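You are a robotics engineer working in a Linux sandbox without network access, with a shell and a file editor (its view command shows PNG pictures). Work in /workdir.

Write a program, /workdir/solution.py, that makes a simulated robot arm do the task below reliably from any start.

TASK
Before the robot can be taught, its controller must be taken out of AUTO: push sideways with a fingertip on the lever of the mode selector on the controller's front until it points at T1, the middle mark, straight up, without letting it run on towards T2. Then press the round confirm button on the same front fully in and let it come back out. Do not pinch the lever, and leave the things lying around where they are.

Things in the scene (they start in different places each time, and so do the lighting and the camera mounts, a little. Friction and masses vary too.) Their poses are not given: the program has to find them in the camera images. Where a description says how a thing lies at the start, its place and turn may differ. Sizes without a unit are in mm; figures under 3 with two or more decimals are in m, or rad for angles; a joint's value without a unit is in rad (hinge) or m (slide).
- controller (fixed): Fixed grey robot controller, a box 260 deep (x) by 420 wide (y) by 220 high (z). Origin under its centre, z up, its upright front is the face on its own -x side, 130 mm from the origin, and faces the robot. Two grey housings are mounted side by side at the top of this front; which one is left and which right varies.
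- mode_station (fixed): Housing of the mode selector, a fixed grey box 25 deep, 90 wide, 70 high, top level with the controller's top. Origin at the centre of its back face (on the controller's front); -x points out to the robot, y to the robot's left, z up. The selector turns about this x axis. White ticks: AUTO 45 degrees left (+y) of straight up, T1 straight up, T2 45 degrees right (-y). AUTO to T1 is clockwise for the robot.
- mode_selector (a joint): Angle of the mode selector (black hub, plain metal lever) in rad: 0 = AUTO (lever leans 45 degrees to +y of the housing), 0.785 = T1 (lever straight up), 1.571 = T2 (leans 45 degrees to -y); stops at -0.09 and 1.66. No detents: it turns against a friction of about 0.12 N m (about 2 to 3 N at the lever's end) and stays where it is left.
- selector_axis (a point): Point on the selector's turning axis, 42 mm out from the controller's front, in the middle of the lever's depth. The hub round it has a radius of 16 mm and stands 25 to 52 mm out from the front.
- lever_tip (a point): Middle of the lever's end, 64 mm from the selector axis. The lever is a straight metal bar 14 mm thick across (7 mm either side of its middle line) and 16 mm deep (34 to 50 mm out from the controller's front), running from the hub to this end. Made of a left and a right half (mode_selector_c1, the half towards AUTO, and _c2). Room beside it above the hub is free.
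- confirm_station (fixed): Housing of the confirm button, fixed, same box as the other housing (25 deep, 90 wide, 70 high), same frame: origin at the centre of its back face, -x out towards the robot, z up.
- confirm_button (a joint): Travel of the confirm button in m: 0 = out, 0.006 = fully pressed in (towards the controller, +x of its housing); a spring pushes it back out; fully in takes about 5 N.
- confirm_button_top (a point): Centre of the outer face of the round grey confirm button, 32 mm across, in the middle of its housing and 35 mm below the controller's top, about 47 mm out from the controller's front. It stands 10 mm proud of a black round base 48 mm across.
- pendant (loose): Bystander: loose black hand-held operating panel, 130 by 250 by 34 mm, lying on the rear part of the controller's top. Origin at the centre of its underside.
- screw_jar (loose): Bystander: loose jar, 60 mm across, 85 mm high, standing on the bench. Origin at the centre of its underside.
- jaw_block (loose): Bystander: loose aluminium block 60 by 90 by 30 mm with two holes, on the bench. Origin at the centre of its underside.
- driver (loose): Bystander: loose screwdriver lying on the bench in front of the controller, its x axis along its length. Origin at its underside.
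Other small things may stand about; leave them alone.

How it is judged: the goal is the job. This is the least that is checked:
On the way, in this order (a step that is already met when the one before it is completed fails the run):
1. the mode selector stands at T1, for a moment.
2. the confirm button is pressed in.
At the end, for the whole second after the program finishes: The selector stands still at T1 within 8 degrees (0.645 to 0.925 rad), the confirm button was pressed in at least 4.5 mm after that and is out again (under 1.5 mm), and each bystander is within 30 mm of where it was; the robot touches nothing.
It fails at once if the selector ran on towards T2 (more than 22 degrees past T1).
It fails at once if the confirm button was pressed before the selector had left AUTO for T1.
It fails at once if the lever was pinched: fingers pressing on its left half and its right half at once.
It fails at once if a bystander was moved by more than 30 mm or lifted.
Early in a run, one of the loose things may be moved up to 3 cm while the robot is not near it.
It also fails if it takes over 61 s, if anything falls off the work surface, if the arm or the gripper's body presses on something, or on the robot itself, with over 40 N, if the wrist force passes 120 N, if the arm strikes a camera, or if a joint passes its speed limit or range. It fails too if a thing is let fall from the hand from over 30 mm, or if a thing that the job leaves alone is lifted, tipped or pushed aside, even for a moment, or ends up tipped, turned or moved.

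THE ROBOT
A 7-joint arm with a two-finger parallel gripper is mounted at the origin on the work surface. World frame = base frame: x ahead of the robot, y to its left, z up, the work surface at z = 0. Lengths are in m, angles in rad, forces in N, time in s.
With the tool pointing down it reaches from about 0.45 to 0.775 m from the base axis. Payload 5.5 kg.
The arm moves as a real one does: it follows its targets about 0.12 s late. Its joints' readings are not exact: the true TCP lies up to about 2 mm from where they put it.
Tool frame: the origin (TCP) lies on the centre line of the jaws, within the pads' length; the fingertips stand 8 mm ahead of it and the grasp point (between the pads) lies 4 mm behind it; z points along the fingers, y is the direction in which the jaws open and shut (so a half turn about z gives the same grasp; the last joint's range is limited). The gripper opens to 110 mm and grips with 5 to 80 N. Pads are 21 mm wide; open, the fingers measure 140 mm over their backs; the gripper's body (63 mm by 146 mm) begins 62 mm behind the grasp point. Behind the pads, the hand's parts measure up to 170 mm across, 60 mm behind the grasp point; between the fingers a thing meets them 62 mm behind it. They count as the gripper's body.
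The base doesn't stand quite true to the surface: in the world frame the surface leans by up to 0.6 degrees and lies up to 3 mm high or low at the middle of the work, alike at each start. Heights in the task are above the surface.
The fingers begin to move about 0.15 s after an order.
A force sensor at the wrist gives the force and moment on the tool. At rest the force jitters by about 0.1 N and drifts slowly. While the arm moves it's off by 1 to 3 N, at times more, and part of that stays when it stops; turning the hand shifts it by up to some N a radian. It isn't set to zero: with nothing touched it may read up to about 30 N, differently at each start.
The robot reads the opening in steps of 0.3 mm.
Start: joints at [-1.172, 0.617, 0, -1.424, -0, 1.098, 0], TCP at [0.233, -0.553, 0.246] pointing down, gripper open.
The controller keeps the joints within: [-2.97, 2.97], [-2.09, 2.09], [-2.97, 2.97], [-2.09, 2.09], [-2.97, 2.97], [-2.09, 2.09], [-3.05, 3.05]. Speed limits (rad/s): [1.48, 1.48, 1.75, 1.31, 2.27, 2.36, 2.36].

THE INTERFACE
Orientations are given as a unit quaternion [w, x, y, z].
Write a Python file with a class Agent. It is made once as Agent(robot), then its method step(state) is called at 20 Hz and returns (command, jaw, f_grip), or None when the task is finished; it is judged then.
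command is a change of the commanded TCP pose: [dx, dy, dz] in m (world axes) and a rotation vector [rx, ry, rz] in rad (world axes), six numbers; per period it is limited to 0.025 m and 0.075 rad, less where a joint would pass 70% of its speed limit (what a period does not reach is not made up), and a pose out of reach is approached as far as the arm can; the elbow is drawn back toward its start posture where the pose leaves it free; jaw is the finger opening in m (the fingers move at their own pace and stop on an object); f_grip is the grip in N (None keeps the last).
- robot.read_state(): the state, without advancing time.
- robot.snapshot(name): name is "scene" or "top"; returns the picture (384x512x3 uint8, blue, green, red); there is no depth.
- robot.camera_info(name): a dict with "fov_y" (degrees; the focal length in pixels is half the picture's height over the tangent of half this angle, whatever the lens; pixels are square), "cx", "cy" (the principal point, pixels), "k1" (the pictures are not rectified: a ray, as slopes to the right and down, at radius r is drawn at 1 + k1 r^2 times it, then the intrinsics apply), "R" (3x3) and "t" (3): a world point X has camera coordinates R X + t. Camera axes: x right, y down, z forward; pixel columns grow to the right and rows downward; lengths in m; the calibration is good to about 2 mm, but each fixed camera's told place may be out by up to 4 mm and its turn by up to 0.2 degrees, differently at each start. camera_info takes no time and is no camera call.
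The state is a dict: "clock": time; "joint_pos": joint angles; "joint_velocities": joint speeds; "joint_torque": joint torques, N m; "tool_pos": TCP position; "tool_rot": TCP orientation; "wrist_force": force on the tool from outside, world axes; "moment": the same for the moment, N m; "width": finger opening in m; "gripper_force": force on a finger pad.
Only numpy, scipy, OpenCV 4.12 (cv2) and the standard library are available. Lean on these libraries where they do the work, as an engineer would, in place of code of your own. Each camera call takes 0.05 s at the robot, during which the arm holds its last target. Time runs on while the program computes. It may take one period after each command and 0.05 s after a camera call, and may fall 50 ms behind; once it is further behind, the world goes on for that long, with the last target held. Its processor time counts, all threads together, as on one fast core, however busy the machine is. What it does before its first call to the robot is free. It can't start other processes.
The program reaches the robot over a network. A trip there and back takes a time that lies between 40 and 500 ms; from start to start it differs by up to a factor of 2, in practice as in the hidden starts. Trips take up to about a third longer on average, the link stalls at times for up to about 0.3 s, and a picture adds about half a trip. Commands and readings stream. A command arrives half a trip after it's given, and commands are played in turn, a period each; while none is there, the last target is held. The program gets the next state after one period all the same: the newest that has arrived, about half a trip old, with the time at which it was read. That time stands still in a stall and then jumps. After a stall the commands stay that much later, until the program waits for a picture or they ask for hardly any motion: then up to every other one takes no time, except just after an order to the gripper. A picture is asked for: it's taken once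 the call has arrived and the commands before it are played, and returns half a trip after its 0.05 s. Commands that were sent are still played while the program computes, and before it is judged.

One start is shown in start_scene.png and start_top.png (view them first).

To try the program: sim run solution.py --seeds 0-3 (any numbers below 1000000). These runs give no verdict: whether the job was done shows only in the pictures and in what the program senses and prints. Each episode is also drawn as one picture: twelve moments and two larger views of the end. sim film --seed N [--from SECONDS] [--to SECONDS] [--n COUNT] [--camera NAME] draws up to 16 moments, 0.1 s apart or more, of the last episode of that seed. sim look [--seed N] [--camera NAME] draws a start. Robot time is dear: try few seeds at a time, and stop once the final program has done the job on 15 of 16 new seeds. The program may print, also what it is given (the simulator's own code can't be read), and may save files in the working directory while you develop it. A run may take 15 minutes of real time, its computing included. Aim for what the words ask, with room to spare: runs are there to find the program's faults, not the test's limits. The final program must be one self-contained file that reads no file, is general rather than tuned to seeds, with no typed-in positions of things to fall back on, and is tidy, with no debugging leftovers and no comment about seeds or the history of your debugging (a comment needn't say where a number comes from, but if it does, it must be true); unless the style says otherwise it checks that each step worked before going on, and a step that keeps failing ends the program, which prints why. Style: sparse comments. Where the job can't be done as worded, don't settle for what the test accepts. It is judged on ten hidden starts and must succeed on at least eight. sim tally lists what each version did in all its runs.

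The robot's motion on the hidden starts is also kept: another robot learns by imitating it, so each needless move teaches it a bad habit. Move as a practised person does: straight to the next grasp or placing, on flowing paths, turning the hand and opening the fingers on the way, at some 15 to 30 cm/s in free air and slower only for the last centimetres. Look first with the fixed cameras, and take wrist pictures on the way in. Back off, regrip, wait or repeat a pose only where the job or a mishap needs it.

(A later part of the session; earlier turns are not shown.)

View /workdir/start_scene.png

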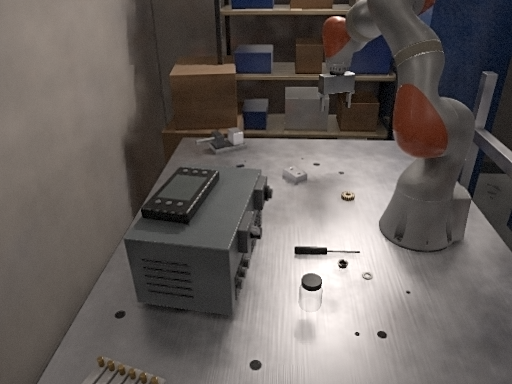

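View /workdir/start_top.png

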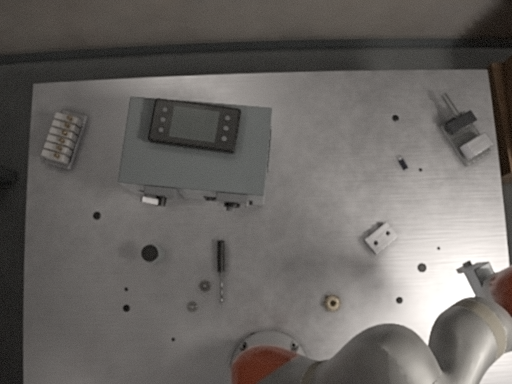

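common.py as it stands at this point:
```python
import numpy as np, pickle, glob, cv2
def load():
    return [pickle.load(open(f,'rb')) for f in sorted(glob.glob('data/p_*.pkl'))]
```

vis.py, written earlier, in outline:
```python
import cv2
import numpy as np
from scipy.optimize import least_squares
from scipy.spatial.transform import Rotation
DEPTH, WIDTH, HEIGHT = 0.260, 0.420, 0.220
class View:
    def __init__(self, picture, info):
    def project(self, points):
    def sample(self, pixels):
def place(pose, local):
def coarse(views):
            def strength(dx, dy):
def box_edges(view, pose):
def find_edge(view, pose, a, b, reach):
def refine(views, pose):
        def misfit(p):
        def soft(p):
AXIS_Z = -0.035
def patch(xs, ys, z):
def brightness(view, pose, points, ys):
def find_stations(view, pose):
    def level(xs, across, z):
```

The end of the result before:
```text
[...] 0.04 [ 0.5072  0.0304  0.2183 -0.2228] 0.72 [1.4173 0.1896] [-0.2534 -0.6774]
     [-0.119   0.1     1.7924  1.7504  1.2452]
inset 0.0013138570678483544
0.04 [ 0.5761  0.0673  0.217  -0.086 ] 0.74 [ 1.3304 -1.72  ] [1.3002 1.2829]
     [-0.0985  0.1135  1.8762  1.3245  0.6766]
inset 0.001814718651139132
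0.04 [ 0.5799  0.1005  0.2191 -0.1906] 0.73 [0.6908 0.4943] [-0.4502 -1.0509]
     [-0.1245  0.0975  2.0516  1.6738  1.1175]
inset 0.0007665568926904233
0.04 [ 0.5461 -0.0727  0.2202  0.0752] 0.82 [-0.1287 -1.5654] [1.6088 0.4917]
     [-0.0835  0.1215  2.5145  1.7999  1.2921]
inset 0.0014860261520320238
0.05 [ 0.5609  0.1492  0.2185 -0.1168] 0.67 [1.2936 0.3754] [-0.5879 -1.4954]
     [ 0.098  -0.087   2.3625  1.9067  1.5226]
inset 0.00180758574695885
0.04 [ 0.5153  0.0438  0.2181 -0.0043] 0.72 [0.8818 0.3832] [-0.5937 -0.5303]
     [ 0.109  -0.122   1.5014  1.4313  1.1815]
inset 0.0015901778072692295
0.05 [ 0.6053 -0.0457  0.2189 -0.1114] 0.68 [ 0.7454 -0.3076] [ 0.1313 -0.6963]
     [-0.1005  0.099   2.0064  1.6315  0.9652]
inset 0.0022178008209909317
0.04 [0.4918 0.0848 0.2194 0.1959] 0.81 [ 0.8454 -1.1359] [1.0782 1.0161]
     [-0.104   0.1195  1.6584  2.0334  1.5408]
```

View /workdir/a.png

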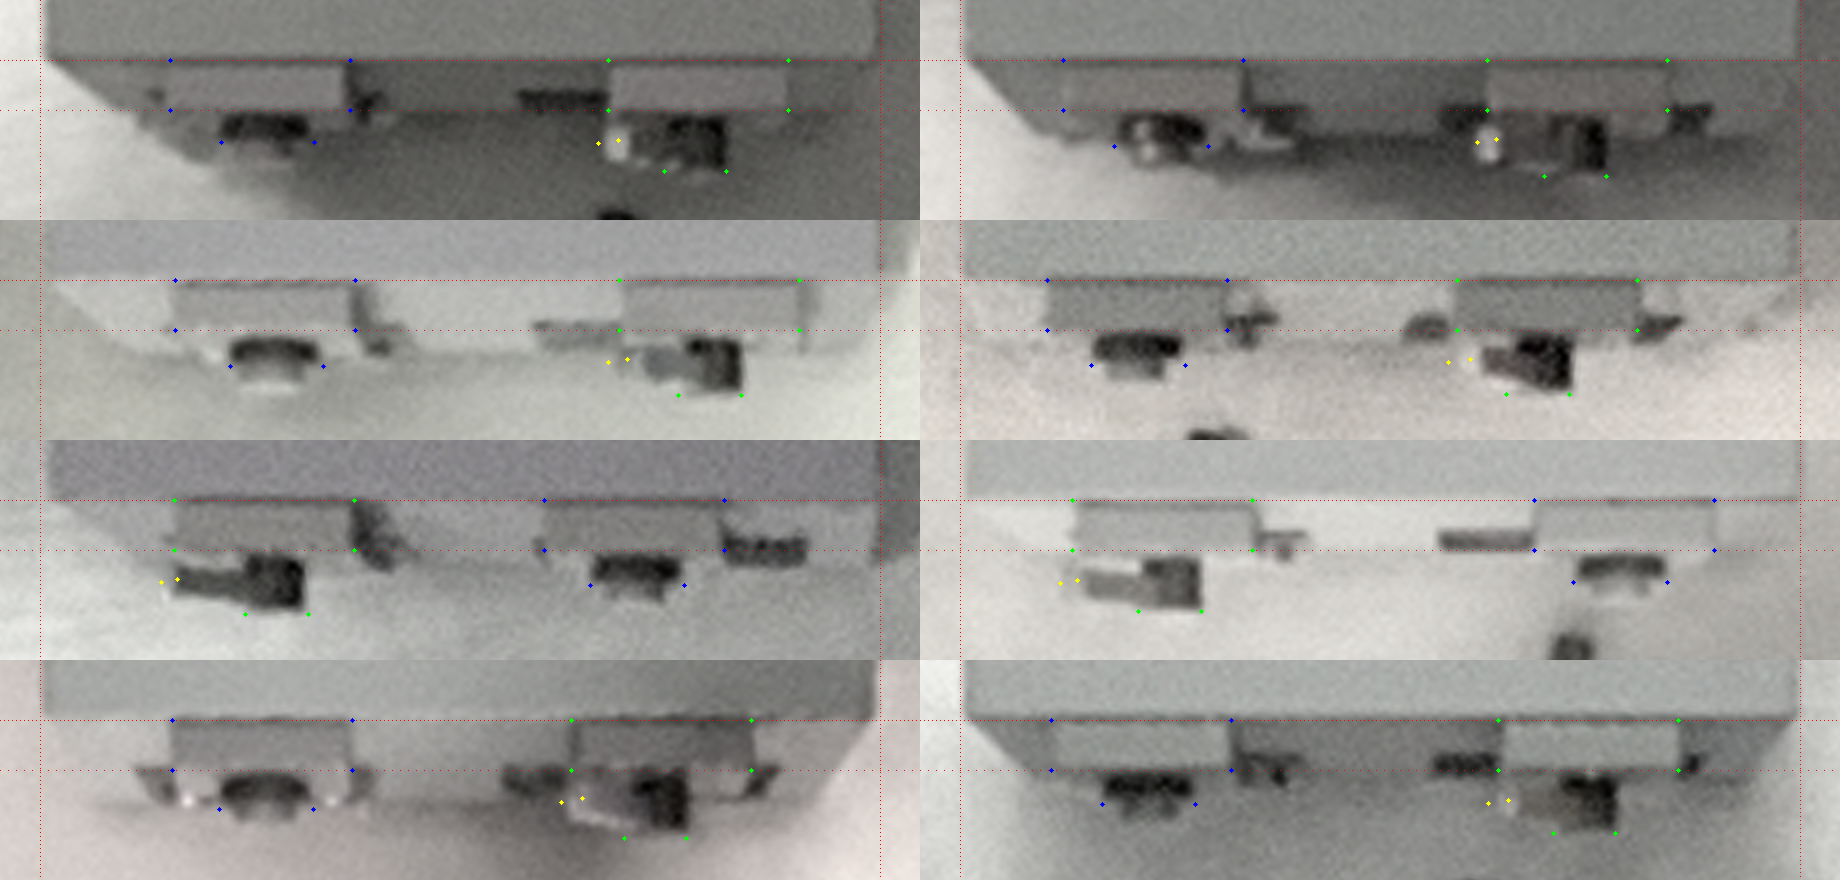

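```bash
cd /workdir; sed -i "/print('inset'/d" vis.py; cat > exp1_body.py <<'E'

import pickle,time
from scipy.interpolate import CubicSpline, PchipInterpolator
DT=0.05
def hand(yaw,tilt=0):
    return Rotation.from_euler('z',yaw)*Rotation.from_euler('y',np.pi-tilt)
class Agent:
    def __init__(s,robot):
        s.robot=robot; s.job=s.run(); s.log=[]; s.pics=[]; s.tag=''
    def step(s,st):
        s.st=st
        c=next(s.job,None)
        s.log.append((s.tag,st,s.pos.copy()))
        if c is None:
            pickle.dump(dict(log=s.log,pics=s.pics,pose=s.pose,stn=s.stn,info={n:s.robot.camera_info(n) for n in('top','scene')}),open('data/e_%d.pkl'%time.time_ns(),'wb'))
            return None
        return c,0.0,40.
    def snap(s):
        s.pics.append({n:s.robot.snapshot(n) for n in('top','scene')}); s.pics[-1]['st']=s.robot.read_state()
    def to(s,p,r=None):
        r=s.rot if r is None else r
        c=np.r_[p-s.pos,(r*s.rot.inv()).as_rotvec()]; s.pos,s.rot=np.array(p),r
        return c
    def path(s,pts,T,rot=None):
        pts=np.vstack([s.pos,pts]); d=np.r_[0,np.cumsum(np.linalg.norm(np.diff(pts,axis=0),axis=1))]
        sp=PchipInterpolator(d/d[-1],pts); r0=s.rot; rv=((rot or r0)*r0.inv()).as_rotvec()
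        for u in np.linspace(0,1,int(T/DT)+1)[1:]:
            u=u*u*(3-2*u); yield s.to(sp(u),Rotation.from_rotvec(rv*u)*r0)
    def wait(s,n):
        for _ in range(n): yield np.zeros(6)
    def run(s):
        s.pos=np.array(s.st['tool_pos']); s.rot=Rotation.from_quat(s.st['tool_rot'],scalar_first=True)
        s.snap()
        V=[View(s.pics[0][n],s.robot.camera_info(n)) for n in('top','scene')]
        p,q=refine(V,coarse(V)[0][1]); s.pose=p; s.stn=st=find_stations(V[0],p); print(p,st)
        L=lambda out,y,z: place(p,[-out,st[0]+y,AXIS_Z+z+0.008])
        B=lambda out,y,z: place(p,[-out,st[1]+y,AXIS_Z+z+0.008])
        e=L(.045,.08,.09); a0,a1=np.arctan2(s.pos[1],s.pos[0]),np.arctan2(e[1],e[0]); r0,r1=np.hypot(*s.pos[:2]),np.hypot(*e[:2])
        mid=[[(r0+(r1-r0)*u)*np.cos(a0+(a1-a0)*u),(r0+(r1-r0)*u)*np.sin(a0+(a1-a0)*u),.3] for u in(.3,.6,.85)]
        s.tag='go'; yield from s.path(mid+[e,L(.045,.082,.03)],4,hand(p[3]))
        s.tag='w'; yield from s.wait(8); s.snap()
        s.tag='push'
        for y in np.arange(.082,.0219,-.001):
            z=np.interp(y,[.022,.04,.055],[.052,.044,.03]); yield s.to(L(.045,y,z))
        s.tag='w2'; yield from s.wait(8); s.snap()
        s.tag='go2'; yield from s.path([L(.048,.032,.06),L(.055,.03,.085),B(.075,0,.06),B(.075,0,-.004)],2.5,hand(p[3],.15))
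        s.tag='w3'; yield from s.wait(8); s.snap()
        f0=s.st['wrist_force']; n=np.array([np.cos(p[3]),np.sin(p[3]),0]); s.tag='press'
        for o in np.arange(.075,.04,-.0004):
            yield s.to(B(o,0,-.004))
            if (f0-s.st['wrist_force'])@n>9: break
        s.tag='w4'; yield from s.wait(8); s.snap()
        s.tag='out'; yield from s.path([B(.08,0,0)],1.0)
        yield from s.wait(6); s.snap()
E
cat vis.py exp1_body.py > exp1.py; sim run exp1.py --seeds 0-1; ls pics data
```

```text
seed 0: ran (19.17 s, 0.23 s of it while the program computed)
  peaks (forces smoothed over 0.04 s; joint_speed as a share of its limit): {'wrist_N': 61.46, 'joint_speed': 0.28}
  printed:
    [ 0.54608442 -0.07274254  0.22020749  0.07516619] (np.float64(-0.08349999999999994), np.float64(0.12150000000000025), np.float32(2.5144513), np.float32(1.7998571), np.float32(1.2921433))
seed 1: ran (19.44 s, 0.21 s of it while the program computed)
  peaks (forces smoothed over 0.04 s; joint_speed as a share of its limit): {'wrist_N': 31.86, 'joint_speed': 0.31}
  printed:
    [ 0.57992856  0.10048539  0.21909864 -0.19063206] (np.float64(-0.12449999999999997), np.float64(0.09750000000000023), np.float32(2.051621), np.float32(1.6738391), np.float32(1.1175344))
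seed 0 drawn, picture: /workdir/pics/film_10_0.png
seed 1 drawn, picture: /workdir/pics/film_10_1.png
2 run
data:
e_1799223059516312460.pkl
e_1799223059816723495.pkl
p_1799222848011263060.pkl
p_1799222848046700995.pkl
p_1799222848063730657.pkl
p_1799222848078399688.pkl
p_1799222850249822141.pkl
p_1799222850316097678.pkl
p_1799222850320735102.pkl
p_1799222850426569207.pkl

pics:
film_10_0.png
film_10_1.png
look_1.png
```

```bash
cd /workdir; python3 -c "import matplotlib" ; cat > t3.py <<'E'
from common import *; from vis import *
np.set_printoptions(suppress=True,precision=2,linewidth=170)
rows=[]
for f in sorted(glob.glob('data/e_*'))[-2:]:
    d=pickle.load(open(f,'rb'));p=d['pose'];un=lambda v:place(np.array([0,0,0,-p[3]]),v)
    print(f)
    for k,(tag,st,c) in enumerate(d['log']):
        if tag in('go','go2','out') and k%4: continue
        y=d['stn'][0 if tag in('go','w','push','w2') else 1]
        o=np.array([0,y,AXIS_Z+.008])
        print(tag,round(st['clock'],2),(un(c-p[:3])-o)*1e3,(un(st['tool_pos']-p[:3])-o)*1e3,un(st['wrist_force']))
    r=[]
    for n in('top','scene'):
        V=View(d['pics'][0][n],d['info'][n]);c=V.project(place(p,[-.04,0,0])).astype(int)
        rows.append(np.hstack([cv2.resize(q[n][c[1]-65:c[1]+45,c[0]-68:c[0]+68],None,fx=3,fy=3,interpolation=cv2.INTER_CUBIC) for q in d['pics'][1:]]))
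cv2.imwrite('a.png',np.vstack(rows))
E
python3 t3.py > o.txt; head -215 o.txt
```

View /workdir/a.png

View /workdir/pics/film_10_1.png

```text
data/e_1799223059516312460.pkl
go 0.0 [-216.55 -582.58   53.54] [-216.84 -582.82   53.41] [  3.74 -10.35  -4.93]
go 0.67 [-209.77 -577.04   56.56] [-216.45 -582.48   53.57] [  3.27 -10.5   -5.24]
go 0.87 [-195.07 -564.45   63.22] [-210.81 -577.87   56.11] [  3.08 -10.56  -5.38]
go 1.06 [-174.09 -545.01   72.81] [-198.24 -567.21   61.78] [  2.78 -11.19  -4.73]
go 1.26 [-148.76 -518.86   84.2 ] [-178.45 -549.19   70.79] [  3.44 -10.06  -5.17]
go 1.46 [-121.18 -486.29   95.62] [-153.89 -524.43   81.86] [ 3.86 -9.58 -5.64]
go 1.66 [ -93.55 -447.82  104.57] [-128.06 -494.92   92.8 ] [  2.67 -10.14  -5.6 ]
go 1.86 [ -68.02 -404.32  107.9 ] [-101.16 -459.17  102.22] [ 3.6  -9.98 -2.54]
go 2.06 [ -43.77 -353.8   107.9 ] [ -74.87 -417.1   107.33] [  3.11 -10.54  -4.56]
go 2.27 [ -22.08 -296.66  107.9 ] [ -49.38 -366.59  107.88] [  4.81 -10.38  -4.23]
go 2.46 [  -7.25 -237.05  107.9 ] [ -27.67 -313.32  107.91] [  4.17 -10.5   -5.04]
go 2.67 [  -2.72 -179.06  107.9 ] [ -10.14 -251.64  107.89] [ 4.51 -9.73 -3.6 ]
go 2.85 [  -2.71 -120.88  107.9 ] [  -3.33 -197.89  107.89] [  4.79 -10.1   -4.85]
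go 3.06 [ -6.11 -64.65 107.9 ] [  -2.23 -137.46  107.91] [  3.79 -10.7   -5.58]
go 3.26 [-13.84 -13.61 107.84] [ -4.58 -80.46 107.93] [ 4.58 -8.99 -5.52]
go 3.46 [-30.78  41.34 103.2 ] [-11.13 -27.8  107.86] [  4.36 -10.23  -4.13]
go 3.66 [-43.67  76.3   94.06] [-25.37  25.98 104.83] [ 3.77 -9.04 -5.46]
go 3.87 [-45.17  80.96  78.53] [-40.87  69.29  96.4 ] [ 2.75 -7.62 -5.33]
go 4.06 [-45.2   81.77  52.38] [-44.8   80.16  83.99] [ 4.08 -8.89 -3.78]
go 4.26 [-45.06  81.98  34.29] [-45.12  81.58  59.69] [  4.18 -10.3   -4.99]
w 4.46 [-45.  82.  30.] [-45.12  81.95  38.8 ] [ 3.92 -9.73 -5.44]
w 4.51 [-45.  82.  30.] [-45.09  81.97  35.46] [ 3.97 -9.54 -5.71]
w 4.57 [-45.  82.  30.] [-45.1   81.97  32.65] [ 4.26 -9.51 -5.63]
w 4.61 [-45.  82.  30.] [-45.09  81.97  31.41] [ 4.07 -9.7  -5.32]
w 4.66 [-45.  82.  30.] [-45.08  81.98  30.6 ] [ 4.04 -9.85 -5.25]
w 4.71 [-45.  82.  30.] [-45.05  81.99  30.25] [ 4.   -9.9  -5.07]
w 4.76 [-45.  82.  30.] [-45.03  81.99  30.1 ] [ 3.95 -9.67 -4.86]
w 4.81 [-45.  82.  30.] [-45.02  82.    30.04] [ 3.82 -9.6  -4.76]
push 4.86 [-45.  82.  30.] [-45.01  82.    30.02] [ 3.83 -9.55 -4.73]
push 5.23 [-45.  81.  30.] [-45.02  82.05  30.  ] [ 3.81 -9.42 -4.65]
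push 5.28 [-45.  80.  30.] [-45.01  82.02  30.  ] [ 3.96 -9.57 -4.59]
push 5.33 [-45.  79.  30.] [-44.99  81.95  30.  ] [ 3.73 -9.3  -4.8 ]
push 5.38 [-45.  78.  30.] [-45.    81.83  30.  ] [ 3.76 -9.24 -4.91]
push 5.43 [-45.  77.  30.] [-45.01  81.18  30.  ] [ 3.94 -9.54 -4.87]
push 5.47 [-45.  76.  30.] [-45.01  80.5   30.  ] [ 3.77 -9.62 -4.74]
push 5.53 [-45.  75.  30.] [-45.    79.43  30.  ] [ 4.06 -9.64 -4.61]
push 5.58 [-45.  74.  30.] [-45.    78.67  30.  ] [ 4.13 -9.55 -4.81]
push 5.63 [-45.  73.  30.] [-45.    77.59  30.  ] [ 3.85 -9.35 -4.79]
push 5.68 [-45.  72.  30.] [-45.    76.62  30.  ] [ 3.76 -9.47 -5.03]
push 5.72 [-45.  71.  30.] [-45.   75.8  30. ] [ 3.7  -9.57 -4.89]
push 5.78 [-45.  70.  30.] [-45.    74.64  30.  ] [ 3.98 -9.62 -4.96]
push 5.83 [-45.  69.  30.] [-45.    73.64  30.  ] [ 3.95 -9.7  -4.83]
push 5.88 [-45.  68.  30.] [-45.    72.64  30.  ] [ 3.72 -9.61 -5.01]
push 5.92 [-45.  67.  30.] [-45.    71.81  30.  ] [ 3.5  -9.4  -5.16]
push 5.98 [-45.  66.  30.] [-45.    70.64  30.  ] [ 3.21 -9.97 -4.94]
push 6.03 [-45.  65.  30.] [-45.    69.81  30.  ] [ 3.79 -9.69 -4.97]
push 6.08 [-45.  64.  30.] [-45.    68.81  30.  ] [ 4.1  -9.78 -4.57]
push 6.13 [-45.  63.  30.] [-45.    67.64  30.  ] [ 3.98 -9.35 -4.98]
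push 6.17 [-45.  62.  30.] [-45.    66.81  30.  ] [ 3.63 -9.67 -4.88]
push 6.22 [-45.  61.  30.] [-45.    65.81  30.  ] [ 3.62 -9.27 -4.81]
push 6.28 [-45.  60.  30.] [-45.    64.63  30.  ] [ 3.67 -9.56 -5.06]
push 6.33 [-45.  59.  30.] [-44.99  63.78  30.  ] [ 3.53 -9.58 -5.17]
push 6.38 [-45.  58.  30.] [-44.99  62.78  30.  ] [ 3.4  -9.48 -5.05]
push 6.43 [-45.  57.  30.] [-45.    61.63  30.  ] [ 3.9  -9.16 -4.78]
push 6.48 [-45.  56.  30.] [-45.    60.64  30.  ] [ 4.05 -9.63 -5.17]
push 6.53 [-45.  55.  30.] [-45.    59.81  30.  ] [ 4.23 -9.76 -4.87]
push 6.58 [-45.    54.    30.93] [-45.    58.64  30.  ] [ 3.9  -9.48 -4.76]
push 6.62 [-45.    53.    31.87] [-45.    57.81  30.  ] [ 4.2  -9.39 -4.92]
push 6.68 [-45.   52.   32.8] [-45.    56.64  30.  ] [ 3.75 -9.8  -4.9 ]
push 6.72 [-45.    51.    33.73] [-45.03  55.8   30.1 ] [ 3.87 -9.89 -4.98]
push 6.78 [-45.    50.    34.67] [-45.03  54.63  30.65] [ 3.65 -9.5  -5.29]
push 6.83 [-45.   49.   35.6] [-45.03  53.71  31.38] [ 3.69 -7.01 -6.48]
push 6.88 [-45.    48.    36.53] [-45.03  52.78  32.24] [ 3.88 -6.63 -5.72]
push 6.92 [-45.    47.    37.47] [-45.03  51.98  33.  ] [ 3.42 -6.53 -5.4 ]
push 6.97 [-45.   46.   38.4] [-45.02  51.    33.92] [ 3.51 -6.51 -5.04]
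push 7.03 [-45.    45.    39.33] [-45.02  50.    34.85] [ 3.8  -6.95 -5.29]
push 7.08 [-45.    44.    40.27] [-45.02  48.99  35.78] [ 3.87 -7.27 -5.34]
push 7.13 [-45.   43.   41.2] [-45.02  47.79  36.85] [ 3.65 -7.48 -5.77]
push 7.17 [-45.    42.    42.13] [-45.02  46.93  37.62] [ 3.75 -7.95 -6.83]
push 7.22 [-45.    41.    43.07] [-45.02  45.91  38.54] [ 3.97 -8.37 -6.9 ]
push 7.28 [-45.  40.  44.] [-45.03  44.74  39.63] [ 4.04 -8.46 -6.72]
push 7.33 [-45.    39.    44.44] [-45.03  43.74  40.56] [ 3.68 -8.14 -6.32]
push 7.38 [-45.    38.    44.89] [-45.03  42.74  41.49] [ 3.72 -8.3  -6.38]
push 7.43 [-45.    37.    45.33] [-45.03  41.74  42.42] [ 3.86 -7.98 -6.37]
push 7.47 [-45.    36.    45.78] [-45.03  40.91  43.15] [ 3.72 -8.03 -6.03]
push 7.53 [-45.    35.    46.22] [-45.02  39.91  43.84] [ 3.52 -8.15 -6.49]
push 7.58 [-45.    34.    46.67] [-45.02  38.91  44.4 ] [ 3.74 -7.99 -6.36]
push 7.62 [-45.    33.    47.11] [-45.02  37.92  44.9 ] [ 3.74 -7.73 -6.27]
push 7.68 [-45.    32.    47.56] [-45.02  36.77  45.45] [ 4.11 -7.97 -5.55]
push 7.73 [-45.  31.  48.] [-45.01  35.78  45.92] [ 3.89 -7.5  -4.98]
push 7.78 [-45.    30.    48.44] [-45.01  34.79  46.37] [ 3.93 -7.66 -4.86]
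push 7.83 [-45.    29.    48.89] [-45.01  33.8   46.82] [ 3.56 -7.16 -4.83]
push 7.88 [-45.    28.    49.33] [-45.    32.96  47.2 ] [ 3.99 -7.23 -5.29]
push 7.93 [-45.    27.    49.78] [-45.    31.79  47.71] [ 4.08 -7.74 -5.28]
push 7.97 [-45.    26.    50.22] [-45.    30.95  48.08] [ 4.45 -7.6  -5.54]
push 8.03 [-45.    25.    50.67] [-45.    29.94  48.51] [ 4.26 -7.49 -6.19]
push 8.07 [-45.    24.    51.11] [-45.    28.93  48.94] [ 4.   -7.67 -6.32]
push 8.12 [-45.    23.    51.56] [-45.01  27.92  49.38] [ 4.54 -7.79 -6.49]
push 8.18 [-45.  22.  52.] [-45.02  26.92  49.82] [ 4.26 -7.76 -6.39]
w2 8.23 [-45.  22.  52.] [-45.02  25.75  50.34] [ 3.97 -7.45 -6.91]
w2 8.28 [-45.  22.  52.] [-45.03  24.75  50.78] [ 3.66 -7.75 -6.47]
w2 8.32 [-45.  22.  52.] [-45.03  23.92  51.15] [ 3.83 -7.78 -6.64]
w2 8.38 [-45.  22.  52.] [-45.03  23.02  51.54] [ 3.81 -8.45 -6.02]
w2 8.43 [-45.  22.  52.] [-45.03  22.45  51.8 ] [ 3.83 -8.07 -6.47]
w2 8.48 [-45.  22.  52.] [-45.03  22.28  51.89] [ 3.85 -8.1  -6.56]
w2 8.53 [-45.  22.  52.] [-45.03  22.18  51.93] [ 3.75 -8.07 -6.49]
w2 8.58 [-45.  22.  52.] [-45.03  22.13  51.94] [ 3.77 -8.04 -6.52]
go2 9.08 [ -46.36 -194.33   54.92] [ -45.04 -199.87   51.99] [ 3.88 -9.07 -5.74]
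go2 9.28 [ -49.77 -190.47   67.52] [ -46.11 -195.52   54.36] [ 4.16 -9.67 -5.24]
go2 9.49 [ -55.03 -191.76   84.99] [ -49.56 -190.67   66.06] [ 4.12 -9.06 -6.6 ]
go2 9.69 [ -56.51 -177.49   84.31] [ -54.33 -191.36   83.37] [  4.28 -10.29  -3.49]
go2 9.88 [ -60.29 -141.21   82.23] [ -56.13 -180.16   84.39] [  4.12 -11.21  -4.61]
go2 10.08 [-65.54 -90.86  78.42] [ -59.43 -147.41   82.59] [  5.13 -10.55  -4.8 ]
go2 10.28 [-70.7  -41.28  72.86] [-64.31 -99.84  79.14] [  5.06 -10.5   -4.35]
go2 10.48 [-74.16  -8.04  65.88] [-69.39 -51.07  74.06] [ 4.9  -9.32 -4.5 ]
go2 10.68 [-75.     0.    57.23] [-73.43 -14.13  67.36] [ 3.47 -9.12 -4.54]
go2 10.88 [-75.     0.    34.47] [-74.96  -0.83  58.93] [ 3.72 -9.24 -4.16]
go2 11.08 [-75.     0.    10.85] [-74.9    0.04  39.37] [  2.96 -10.03  -3.58]
go2 11.29 [-75.    0.   -2.3] [-74.99   0.    14.52] [ 3.69 -9.44 -5.2 ]
w3 11.43 [-75.   0.  -4.] [-75.02  -0.01   2.74] [  3.58 -10.17  -5.84]
w3 11.48 [-75.   0.  -4.] [-75.04  -0.01   0.01] [ 3.87 -9.73 -5.69]
w3 11.53 [-75.   0.  -4.] [-75.07  -0.03  -1.66] [  4.03 -10.06  -5.8 ]
w3 11.58 [-75.   0.  -4.] [-75.09  -0.03  -3.06] [ 3.84 -9.58 -5.35]
w3 11.63 [-75.   0.  -4.] [-75.06  -0.03  -3.61] [ 3.73 -9.72 -5.13]
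w3 11.69 [-75.   0.  -4.] [-75.03  -0.01  -3.86] [ 3.79 -9.77 -5.04]
w3 11.74 [-75.   0.  -4.] [-75.02  -0.01  -3.94] [ 4.   -9.76 -4.9 ]
w3 11.78 [-75.   0.  -4.] [-75.01  -0.    -3.97] [ 3.93 -9.77 -5.03]
press 11.83 [-75.   0.  -4.] [-75.    -0.    -3.99] [ 3.84 -9.74 -4.91]
press 12.18 [-74.6   0.   -4. ] [-75.  -0.  -4.] [ 3.79 -9.83 -4.91]
press 12.23 [-74.2   0.   -4. ] [-75.  -0.  -4.] [ 3.79 -9.74 -4.9 ]
press 12.28 [-73.8   0.   -4. ] [-75.01   0.01  -4.  ] [ 3.85 -9.79 -4.94]
press 12.32 [-73.4   0.   -4. ] [-74.94   0.    -4.  ] [ 3.86 -9.78 -4.95]
press 12.38 [-73.   0.  -4.] [-74.69  -0.01  -4.  ] [ 3.83 -9.85 -5.01]
press 12.43 [-72.6   0.   -4. ] [-74.4   0.   -4. ] [ 3.75 -9.86 -4.6 ]
press 12.47 [-72.2   0.   -4. ] [-74.03   0.    -4.  ] [ 3.68 -9.78 -4.65]
press 12.53 [-71.8   0.   -4. ] [-73.65   0.    -4.  ] [ 3.67 -9.73 -4.46]
press 12.58 [-71.4  -0.   -4. ] [-73.19  -0.    -4.  ] [ 3.86 -9.48 -4.65]
press 12.62 [-71.   0.  -4.] [-72.88  -0.    -4.  ] [ 3.74 -9.57 -4.51]
press 12.68 [-70.6  -0.   -4. ] [-72.5   0.   -4. ] [ 3.71 -9.4  -4.22]
press 12.72 [-70.2   0.   -4. ] [-72.12  -0.    -4.  ] [ 3.57 -9.76 -4.43]
press 12.78 [-69.8  -0.   -4. ] [-71.72  -0.    -4.  ] [ 3.54 -9.66 -4.51]
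press 12.82 [-69.4   0.   -4. ] [-71.32   0.    -4.  ] [ 3.57 -9.55 -4.53]
press 12.88 [-69.   0.  -4.] [-70.93   0.    -4.  ] [ 3.78 -9.52 -4.7 ]
press 12.93 [-68.6   0.   -4. ] [-70.52  -0.    -4.  ] [ 3.95 -9.6  -4.54]
press 12.98 [-68.2   0.   -4. ] [-70.06  -0.    -4.  ] [ 4.   -9.81 -4.7 ]
press 13.03 [-67.8   0.   -4. ] [-69.66   0.    -4.  ] [ 3.79 -9.71 -4.52]
press 13.07 [-67.4   0.   -4. ] [-69.32   0.    -4.  ] [ 3.72 -9.47 -4.65]
press 13.12 [-67.   0.  -4.] [-68.92   0.    -4.  ] [ 3.88 -9.46 -4.59]
press 13.18 [-66.6   0.   -4. ] [-68.52   0.    -4.  ] [ 3.69 -9.6  -4.59]
press 13.23 [-66.2   0.   -4. ] [-68.06   0.    -4.  ] [ 3.89 -9.68 -4.6 ]
press 13.28 [-65.8   0.   -4. ] [-67.66   0.    -4.  ] [ 3.92 -9.4  -4.64]
press 13.33 [-65.4   0.   -4. ] [-67.26   0.    -4.  ] [ 3.92 -9.49 -4.66]
press 13.38 [-65.   0.  -4.] [-66.86  -0.    -4.  ] [ 3.8  -9.48 -4.72]
press 13.43 [-64.6   0.   -4. ] [-66.52   0.    -4.  ] [ 3.95 -9.73 -4.77]
press 13.47 [-64.2   0.   -4. ] [-66.19   0.    -4.  ] [ 3.9  -9.73 -4.47]
press 13.52 [-63.8   0.   -4. ] [-65.79  -0.    -4.  ] [ 3.84 -9.47 -4.55]
press 13.57 [-63.4   0.   -4. ] [-65.33   0.    -4.  ] [ 3.81 -9.66 -4.63]
press 13.63 [-63.  -0.  -4.] [-64.86  -0.    -4.  ] [ 3.88 -9.78 -4.85]
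press 13.68 [-62.6   0.   -4. ] [-64.52  -0.    -4.  ] [ 3.93 -9.7  -4.75]
press 13.72 [-62.2  -0.   -4. ] [-64.12  -0.    -4.  ] [ 3.81 -9.54 -4.92]
press 13.78 [-61.8   0.   -4. ] [-63.66   0.    -4.  ] [ 3.84 -9.62 -4.89]
press 13.82 [-61.4  -0.   -4. ] [-63.33   0.    -4.  ] [ 4.08 -9.48 -5.22]
press 13.88 [-61.   0.  -4.] [-62.85  -0.    -4.  ] [ 3.98 -9.65 -4.94]
press 13.93 [-60.6   0.   -4. ] [-62.45  -0.01  -4.  ] [ 3.71 -9.46 -5.03]
press 13.98 [-60.2   0.   -4. ] [-62.05  -0.01  -4.  ] [ 3.74 -9.43 -4.79]
press 14.03 [-59.8   0.   -4. ] [-61.71  -0.02  -4.  ] [ 3.88 -9.68 -5.08]
press 14.08 [-59.4   0.   -4. ] [-61.25  -0.02  -4.  ] [ 3.9  -9.46 -4.77]
press 14.12 [-59.   0.  -4.] [-60.92  -0.02  -4.  ] [ 3.85 -9.45 -4.84]
press 14.18 [-58.6   0.   -4. ] [-60.52  -0.01  -4.  ] [ 3.93 -9.44 -4.54]
press 14.22 [-58.2   0.   -4. ] [-60.12   0.    -4.  ] [ 3.83 -9.51 -4.58]
press 14.28 [-57.8   0.   -4. ] [-59.72   0.    -4.  ] [ 3.74 -9.51 -4.68]
press 14.33 [-57.4   0.   -4. ] [-59.26   0.    -4.  ] [ 3.69 -9.76 -4.78]
press 14.38 [-57.   0.  -4.] [-58.92   0.    -4.  ] [ 3.55 -9.63 -4.67]
press 14.43 [-56.6   0.   -4. ] [-58.53  -0.    -4.  ] [ 3.77 -9.63 -4.93]
press 14.47 [-56.2   0.   -4. ] [-58.12  -0.    -4.  ] [ 3.48 -9.43 -5.03]
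press 14.53 [-55.8   0.   -4. ] [-57.66   0.    -4.  ] [ 3.55 -9.56 -4.98]
press 14.57 [-55.4   0.   -4. ] [-57.32  -0.    -4.  ] [ 3.59 -9.39 -4.97]
press 14.63 [-55.   0.  -4.] [-56.86   0.    -4.  ] [ 3.84 -9.53 -4.94]
press 14.68 [-54.6   0.   -4. ] [-56.46   0.    -4.  ] [ 3.76 -9.53 -4.87]
press 14.73 [-54.2   0.   -4. ] [-56.06   0.    -4.  ] [ 3.65 -9.53 -4.74]
press 14.78 [-53.8  -0.   -4. ] [-55.66  -0.    -4.  ] [ 3.89 -9.71 -4.8 ]
press 14.82 [-53.4   0.   -4. ] [-55.32  -0.    -4.  ] [ 3.9  -9.71 -4.73]
press 14.88 [-53.  -0.  -4.] [-54.86   0.    -4.  ] [ 3.85 -9.49 -4.67]
press 14.93 [-52.6   0.   -4. ] [-54.52  -0.01  -4.02] [ 1.82 -9.53 -4.49]
press 14.98 [-52.2  -0.   -4. ] [-54.17  -0.01  -4.04] [ 1.94 -9.6  -4.14]
press 15.03 [-51.8   0.   -4. ] [-53.85  -0.    -4.04] [ 1.85 -9.97 -4.22]
press 15.07 [-51.4   0.   -4. ] [-53.46  -0.    -4.04] [ 1.65 -9.67 -4.08]
press 15.12 [-51.   0.  -4.] [-53.08  -0.    -4.04] [ 1.25 -9.97 -3.93]
press 15.18 [-50.6   0.   -4. ] [-52.69  -0.    -4.05] [ 1.09 -9.86 -4.04]
press 15.23 [-50.2   0.   -4. ] [-52.24   0.    -4.05] [ 0.68 -9.73 -3.96]
press 15.28 [-49.8   0.   -4. ] [-51.92   0.    -4.05] [ 0.48 -9.54 -4.09]
press 15.32 [-49.4   0.   -4. ] [-51.53   0.    -4.06] [ 0.54 -9.73 -4.04]
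press 15.38 [-49.   0.  -4.] [-51.14   0.    -4.06] [ 0.51 -9.92 -3.76]
press 15.42 [-48.6   0.   -4. ] [-50.82   0.    -4.06] [ 0.28 -9.78 -3.49]
press 15.47 [-48.2   0.   -4. ] [-50.37   0.    -4.07] [-0.07 -9.89 -3.38]
press 15.53 [-47.8   0.   -4. ] [-49.92   0.01  -4.07] [-0.44 -9.65 -3.49]
press 15.53 [-47.4   0.   -4. ] [-49.92   0.01  -4.07] [-0.44 -9.65 -3.49]
press 15.62 [-47.   0.  -4.] [-49.21   0.01  -4.07] [-0.99 -9.84 -3.34]
press 15.68 [-46.6   0.   -4. ] [-48.82   0.01  -4.08] [-1.12 -9.63 -3.29]
press 15.72 [-46.2   0.   -4. ] [-48.61   0.01  -4.08] [-1.33 -9.78 -3.18]
press 15.78 [-45.8   0.   -4. ] [-48.4    0.    -4.11] [-5.06 -9.57 -2.48]
w4 15.83 [-45.8   0.   -4. ] [-48.24  -0.    -4.18] [-9.43 -9.67 -0.61]
w4 15.88 [-45.8   0.   -4. ] [-48.1    0.    -4.25] [-13.57  -9.79   1.  ]
w4 15.93 [-45.8   0.   -4. ] [-47.99   0.01  -4.3 ] [-16.96  -9.69   2.14]
w4 15.97 [-45.8   0.   -4. ] [-47.86   0.01  -4.36] [-21.03  -9.95   3.92]
w4 16.03 [-45.8   0.   -4. ] [-47.76   0.02  -4.43] [-24.43 -10.18   5.35]
w4 16.08 [-45.8   0.   -4. ] [-47.75   0.06  -4.46] [-25.42 -10.2    6.06]
w4 16.12 [-45.8   0.   -4. ] [-47.75   0.08  -4.47] [-26.16  -9.94   6.33]
w4 16.18 [-45.8   0.   -4. ] [-47.74   0.08  -4.47] [-26.33  -9.95   6.53]
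out 16.67 [-49.36   0.    -3.58] [-47.73   0.08  -4.46] [-25.15  -9.93   6.15]
out 16.88 [-57.84   0.    -2.59] [-49.4    0.01  -3.82] [-0.62 -9.1  -6.65]
out 17.07 [-67.96   0.    -1.41] [-56.52  -0.01  -2.83] [ 4.15 -9.77 -5.03]
out 17.27 [-76.44   0.    -0.42] [-65.91   0.01  -1.64] [  3.87 -10.17  -5.04]
out 17.47 [-80.  -0.   0.] [-74.81   0.02  -0.6 ] [ 3.99 -9.56 -4.71]
out 17.66 [-80.  -0.   0.] [-79.4    0.03  -0.06] [ 3.35 -9.65 -4.97]
data/e_1799223059816723495.pkl
go 0.0 [-348.01 -371.69   52.43] [-348.27 -371.82   52.3 ] [  6.77  10.94 -19.13]
go 0.69 [-342.06 -368.67   55.46] [-348.04 -371.69   52.4 ] [  6.27  10.91 -19.23]
go 0.9 [-329.   -361.7    62.11] [-343.16 -369.2    54.9 ] [  6.01  10.58 -19.54]
go 1.1 [-309.99 -350.7    71.69] [-331.21 -362.88   60.98] [  6.28  10.73 -19.59]
go 1.29 [-286.3  -335.5    83.05] [-313.97 -353.07   69.68] [  5.51  10.43 -19.24]
go 1.49 [-259.3  -315.97   94.44] [-291.15 -338.75   80.72] [  6.64  11.15 -19.13]
go 1.69 [-230.41 -292.15  103.39] [-264.75 -320.13   92.17] [  6.22  10.42 -19.49]
go 1.9 [-201.04 -264.29  106.79] [-234.95 -296.16  102.  ] [  6.76  10.46 -18.88]
Traceback (most recent call last):
  File "<string>", line 1, in <module>
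    import matplotlib
ModuleNotFoundError: No module named 'matplotlib'
```

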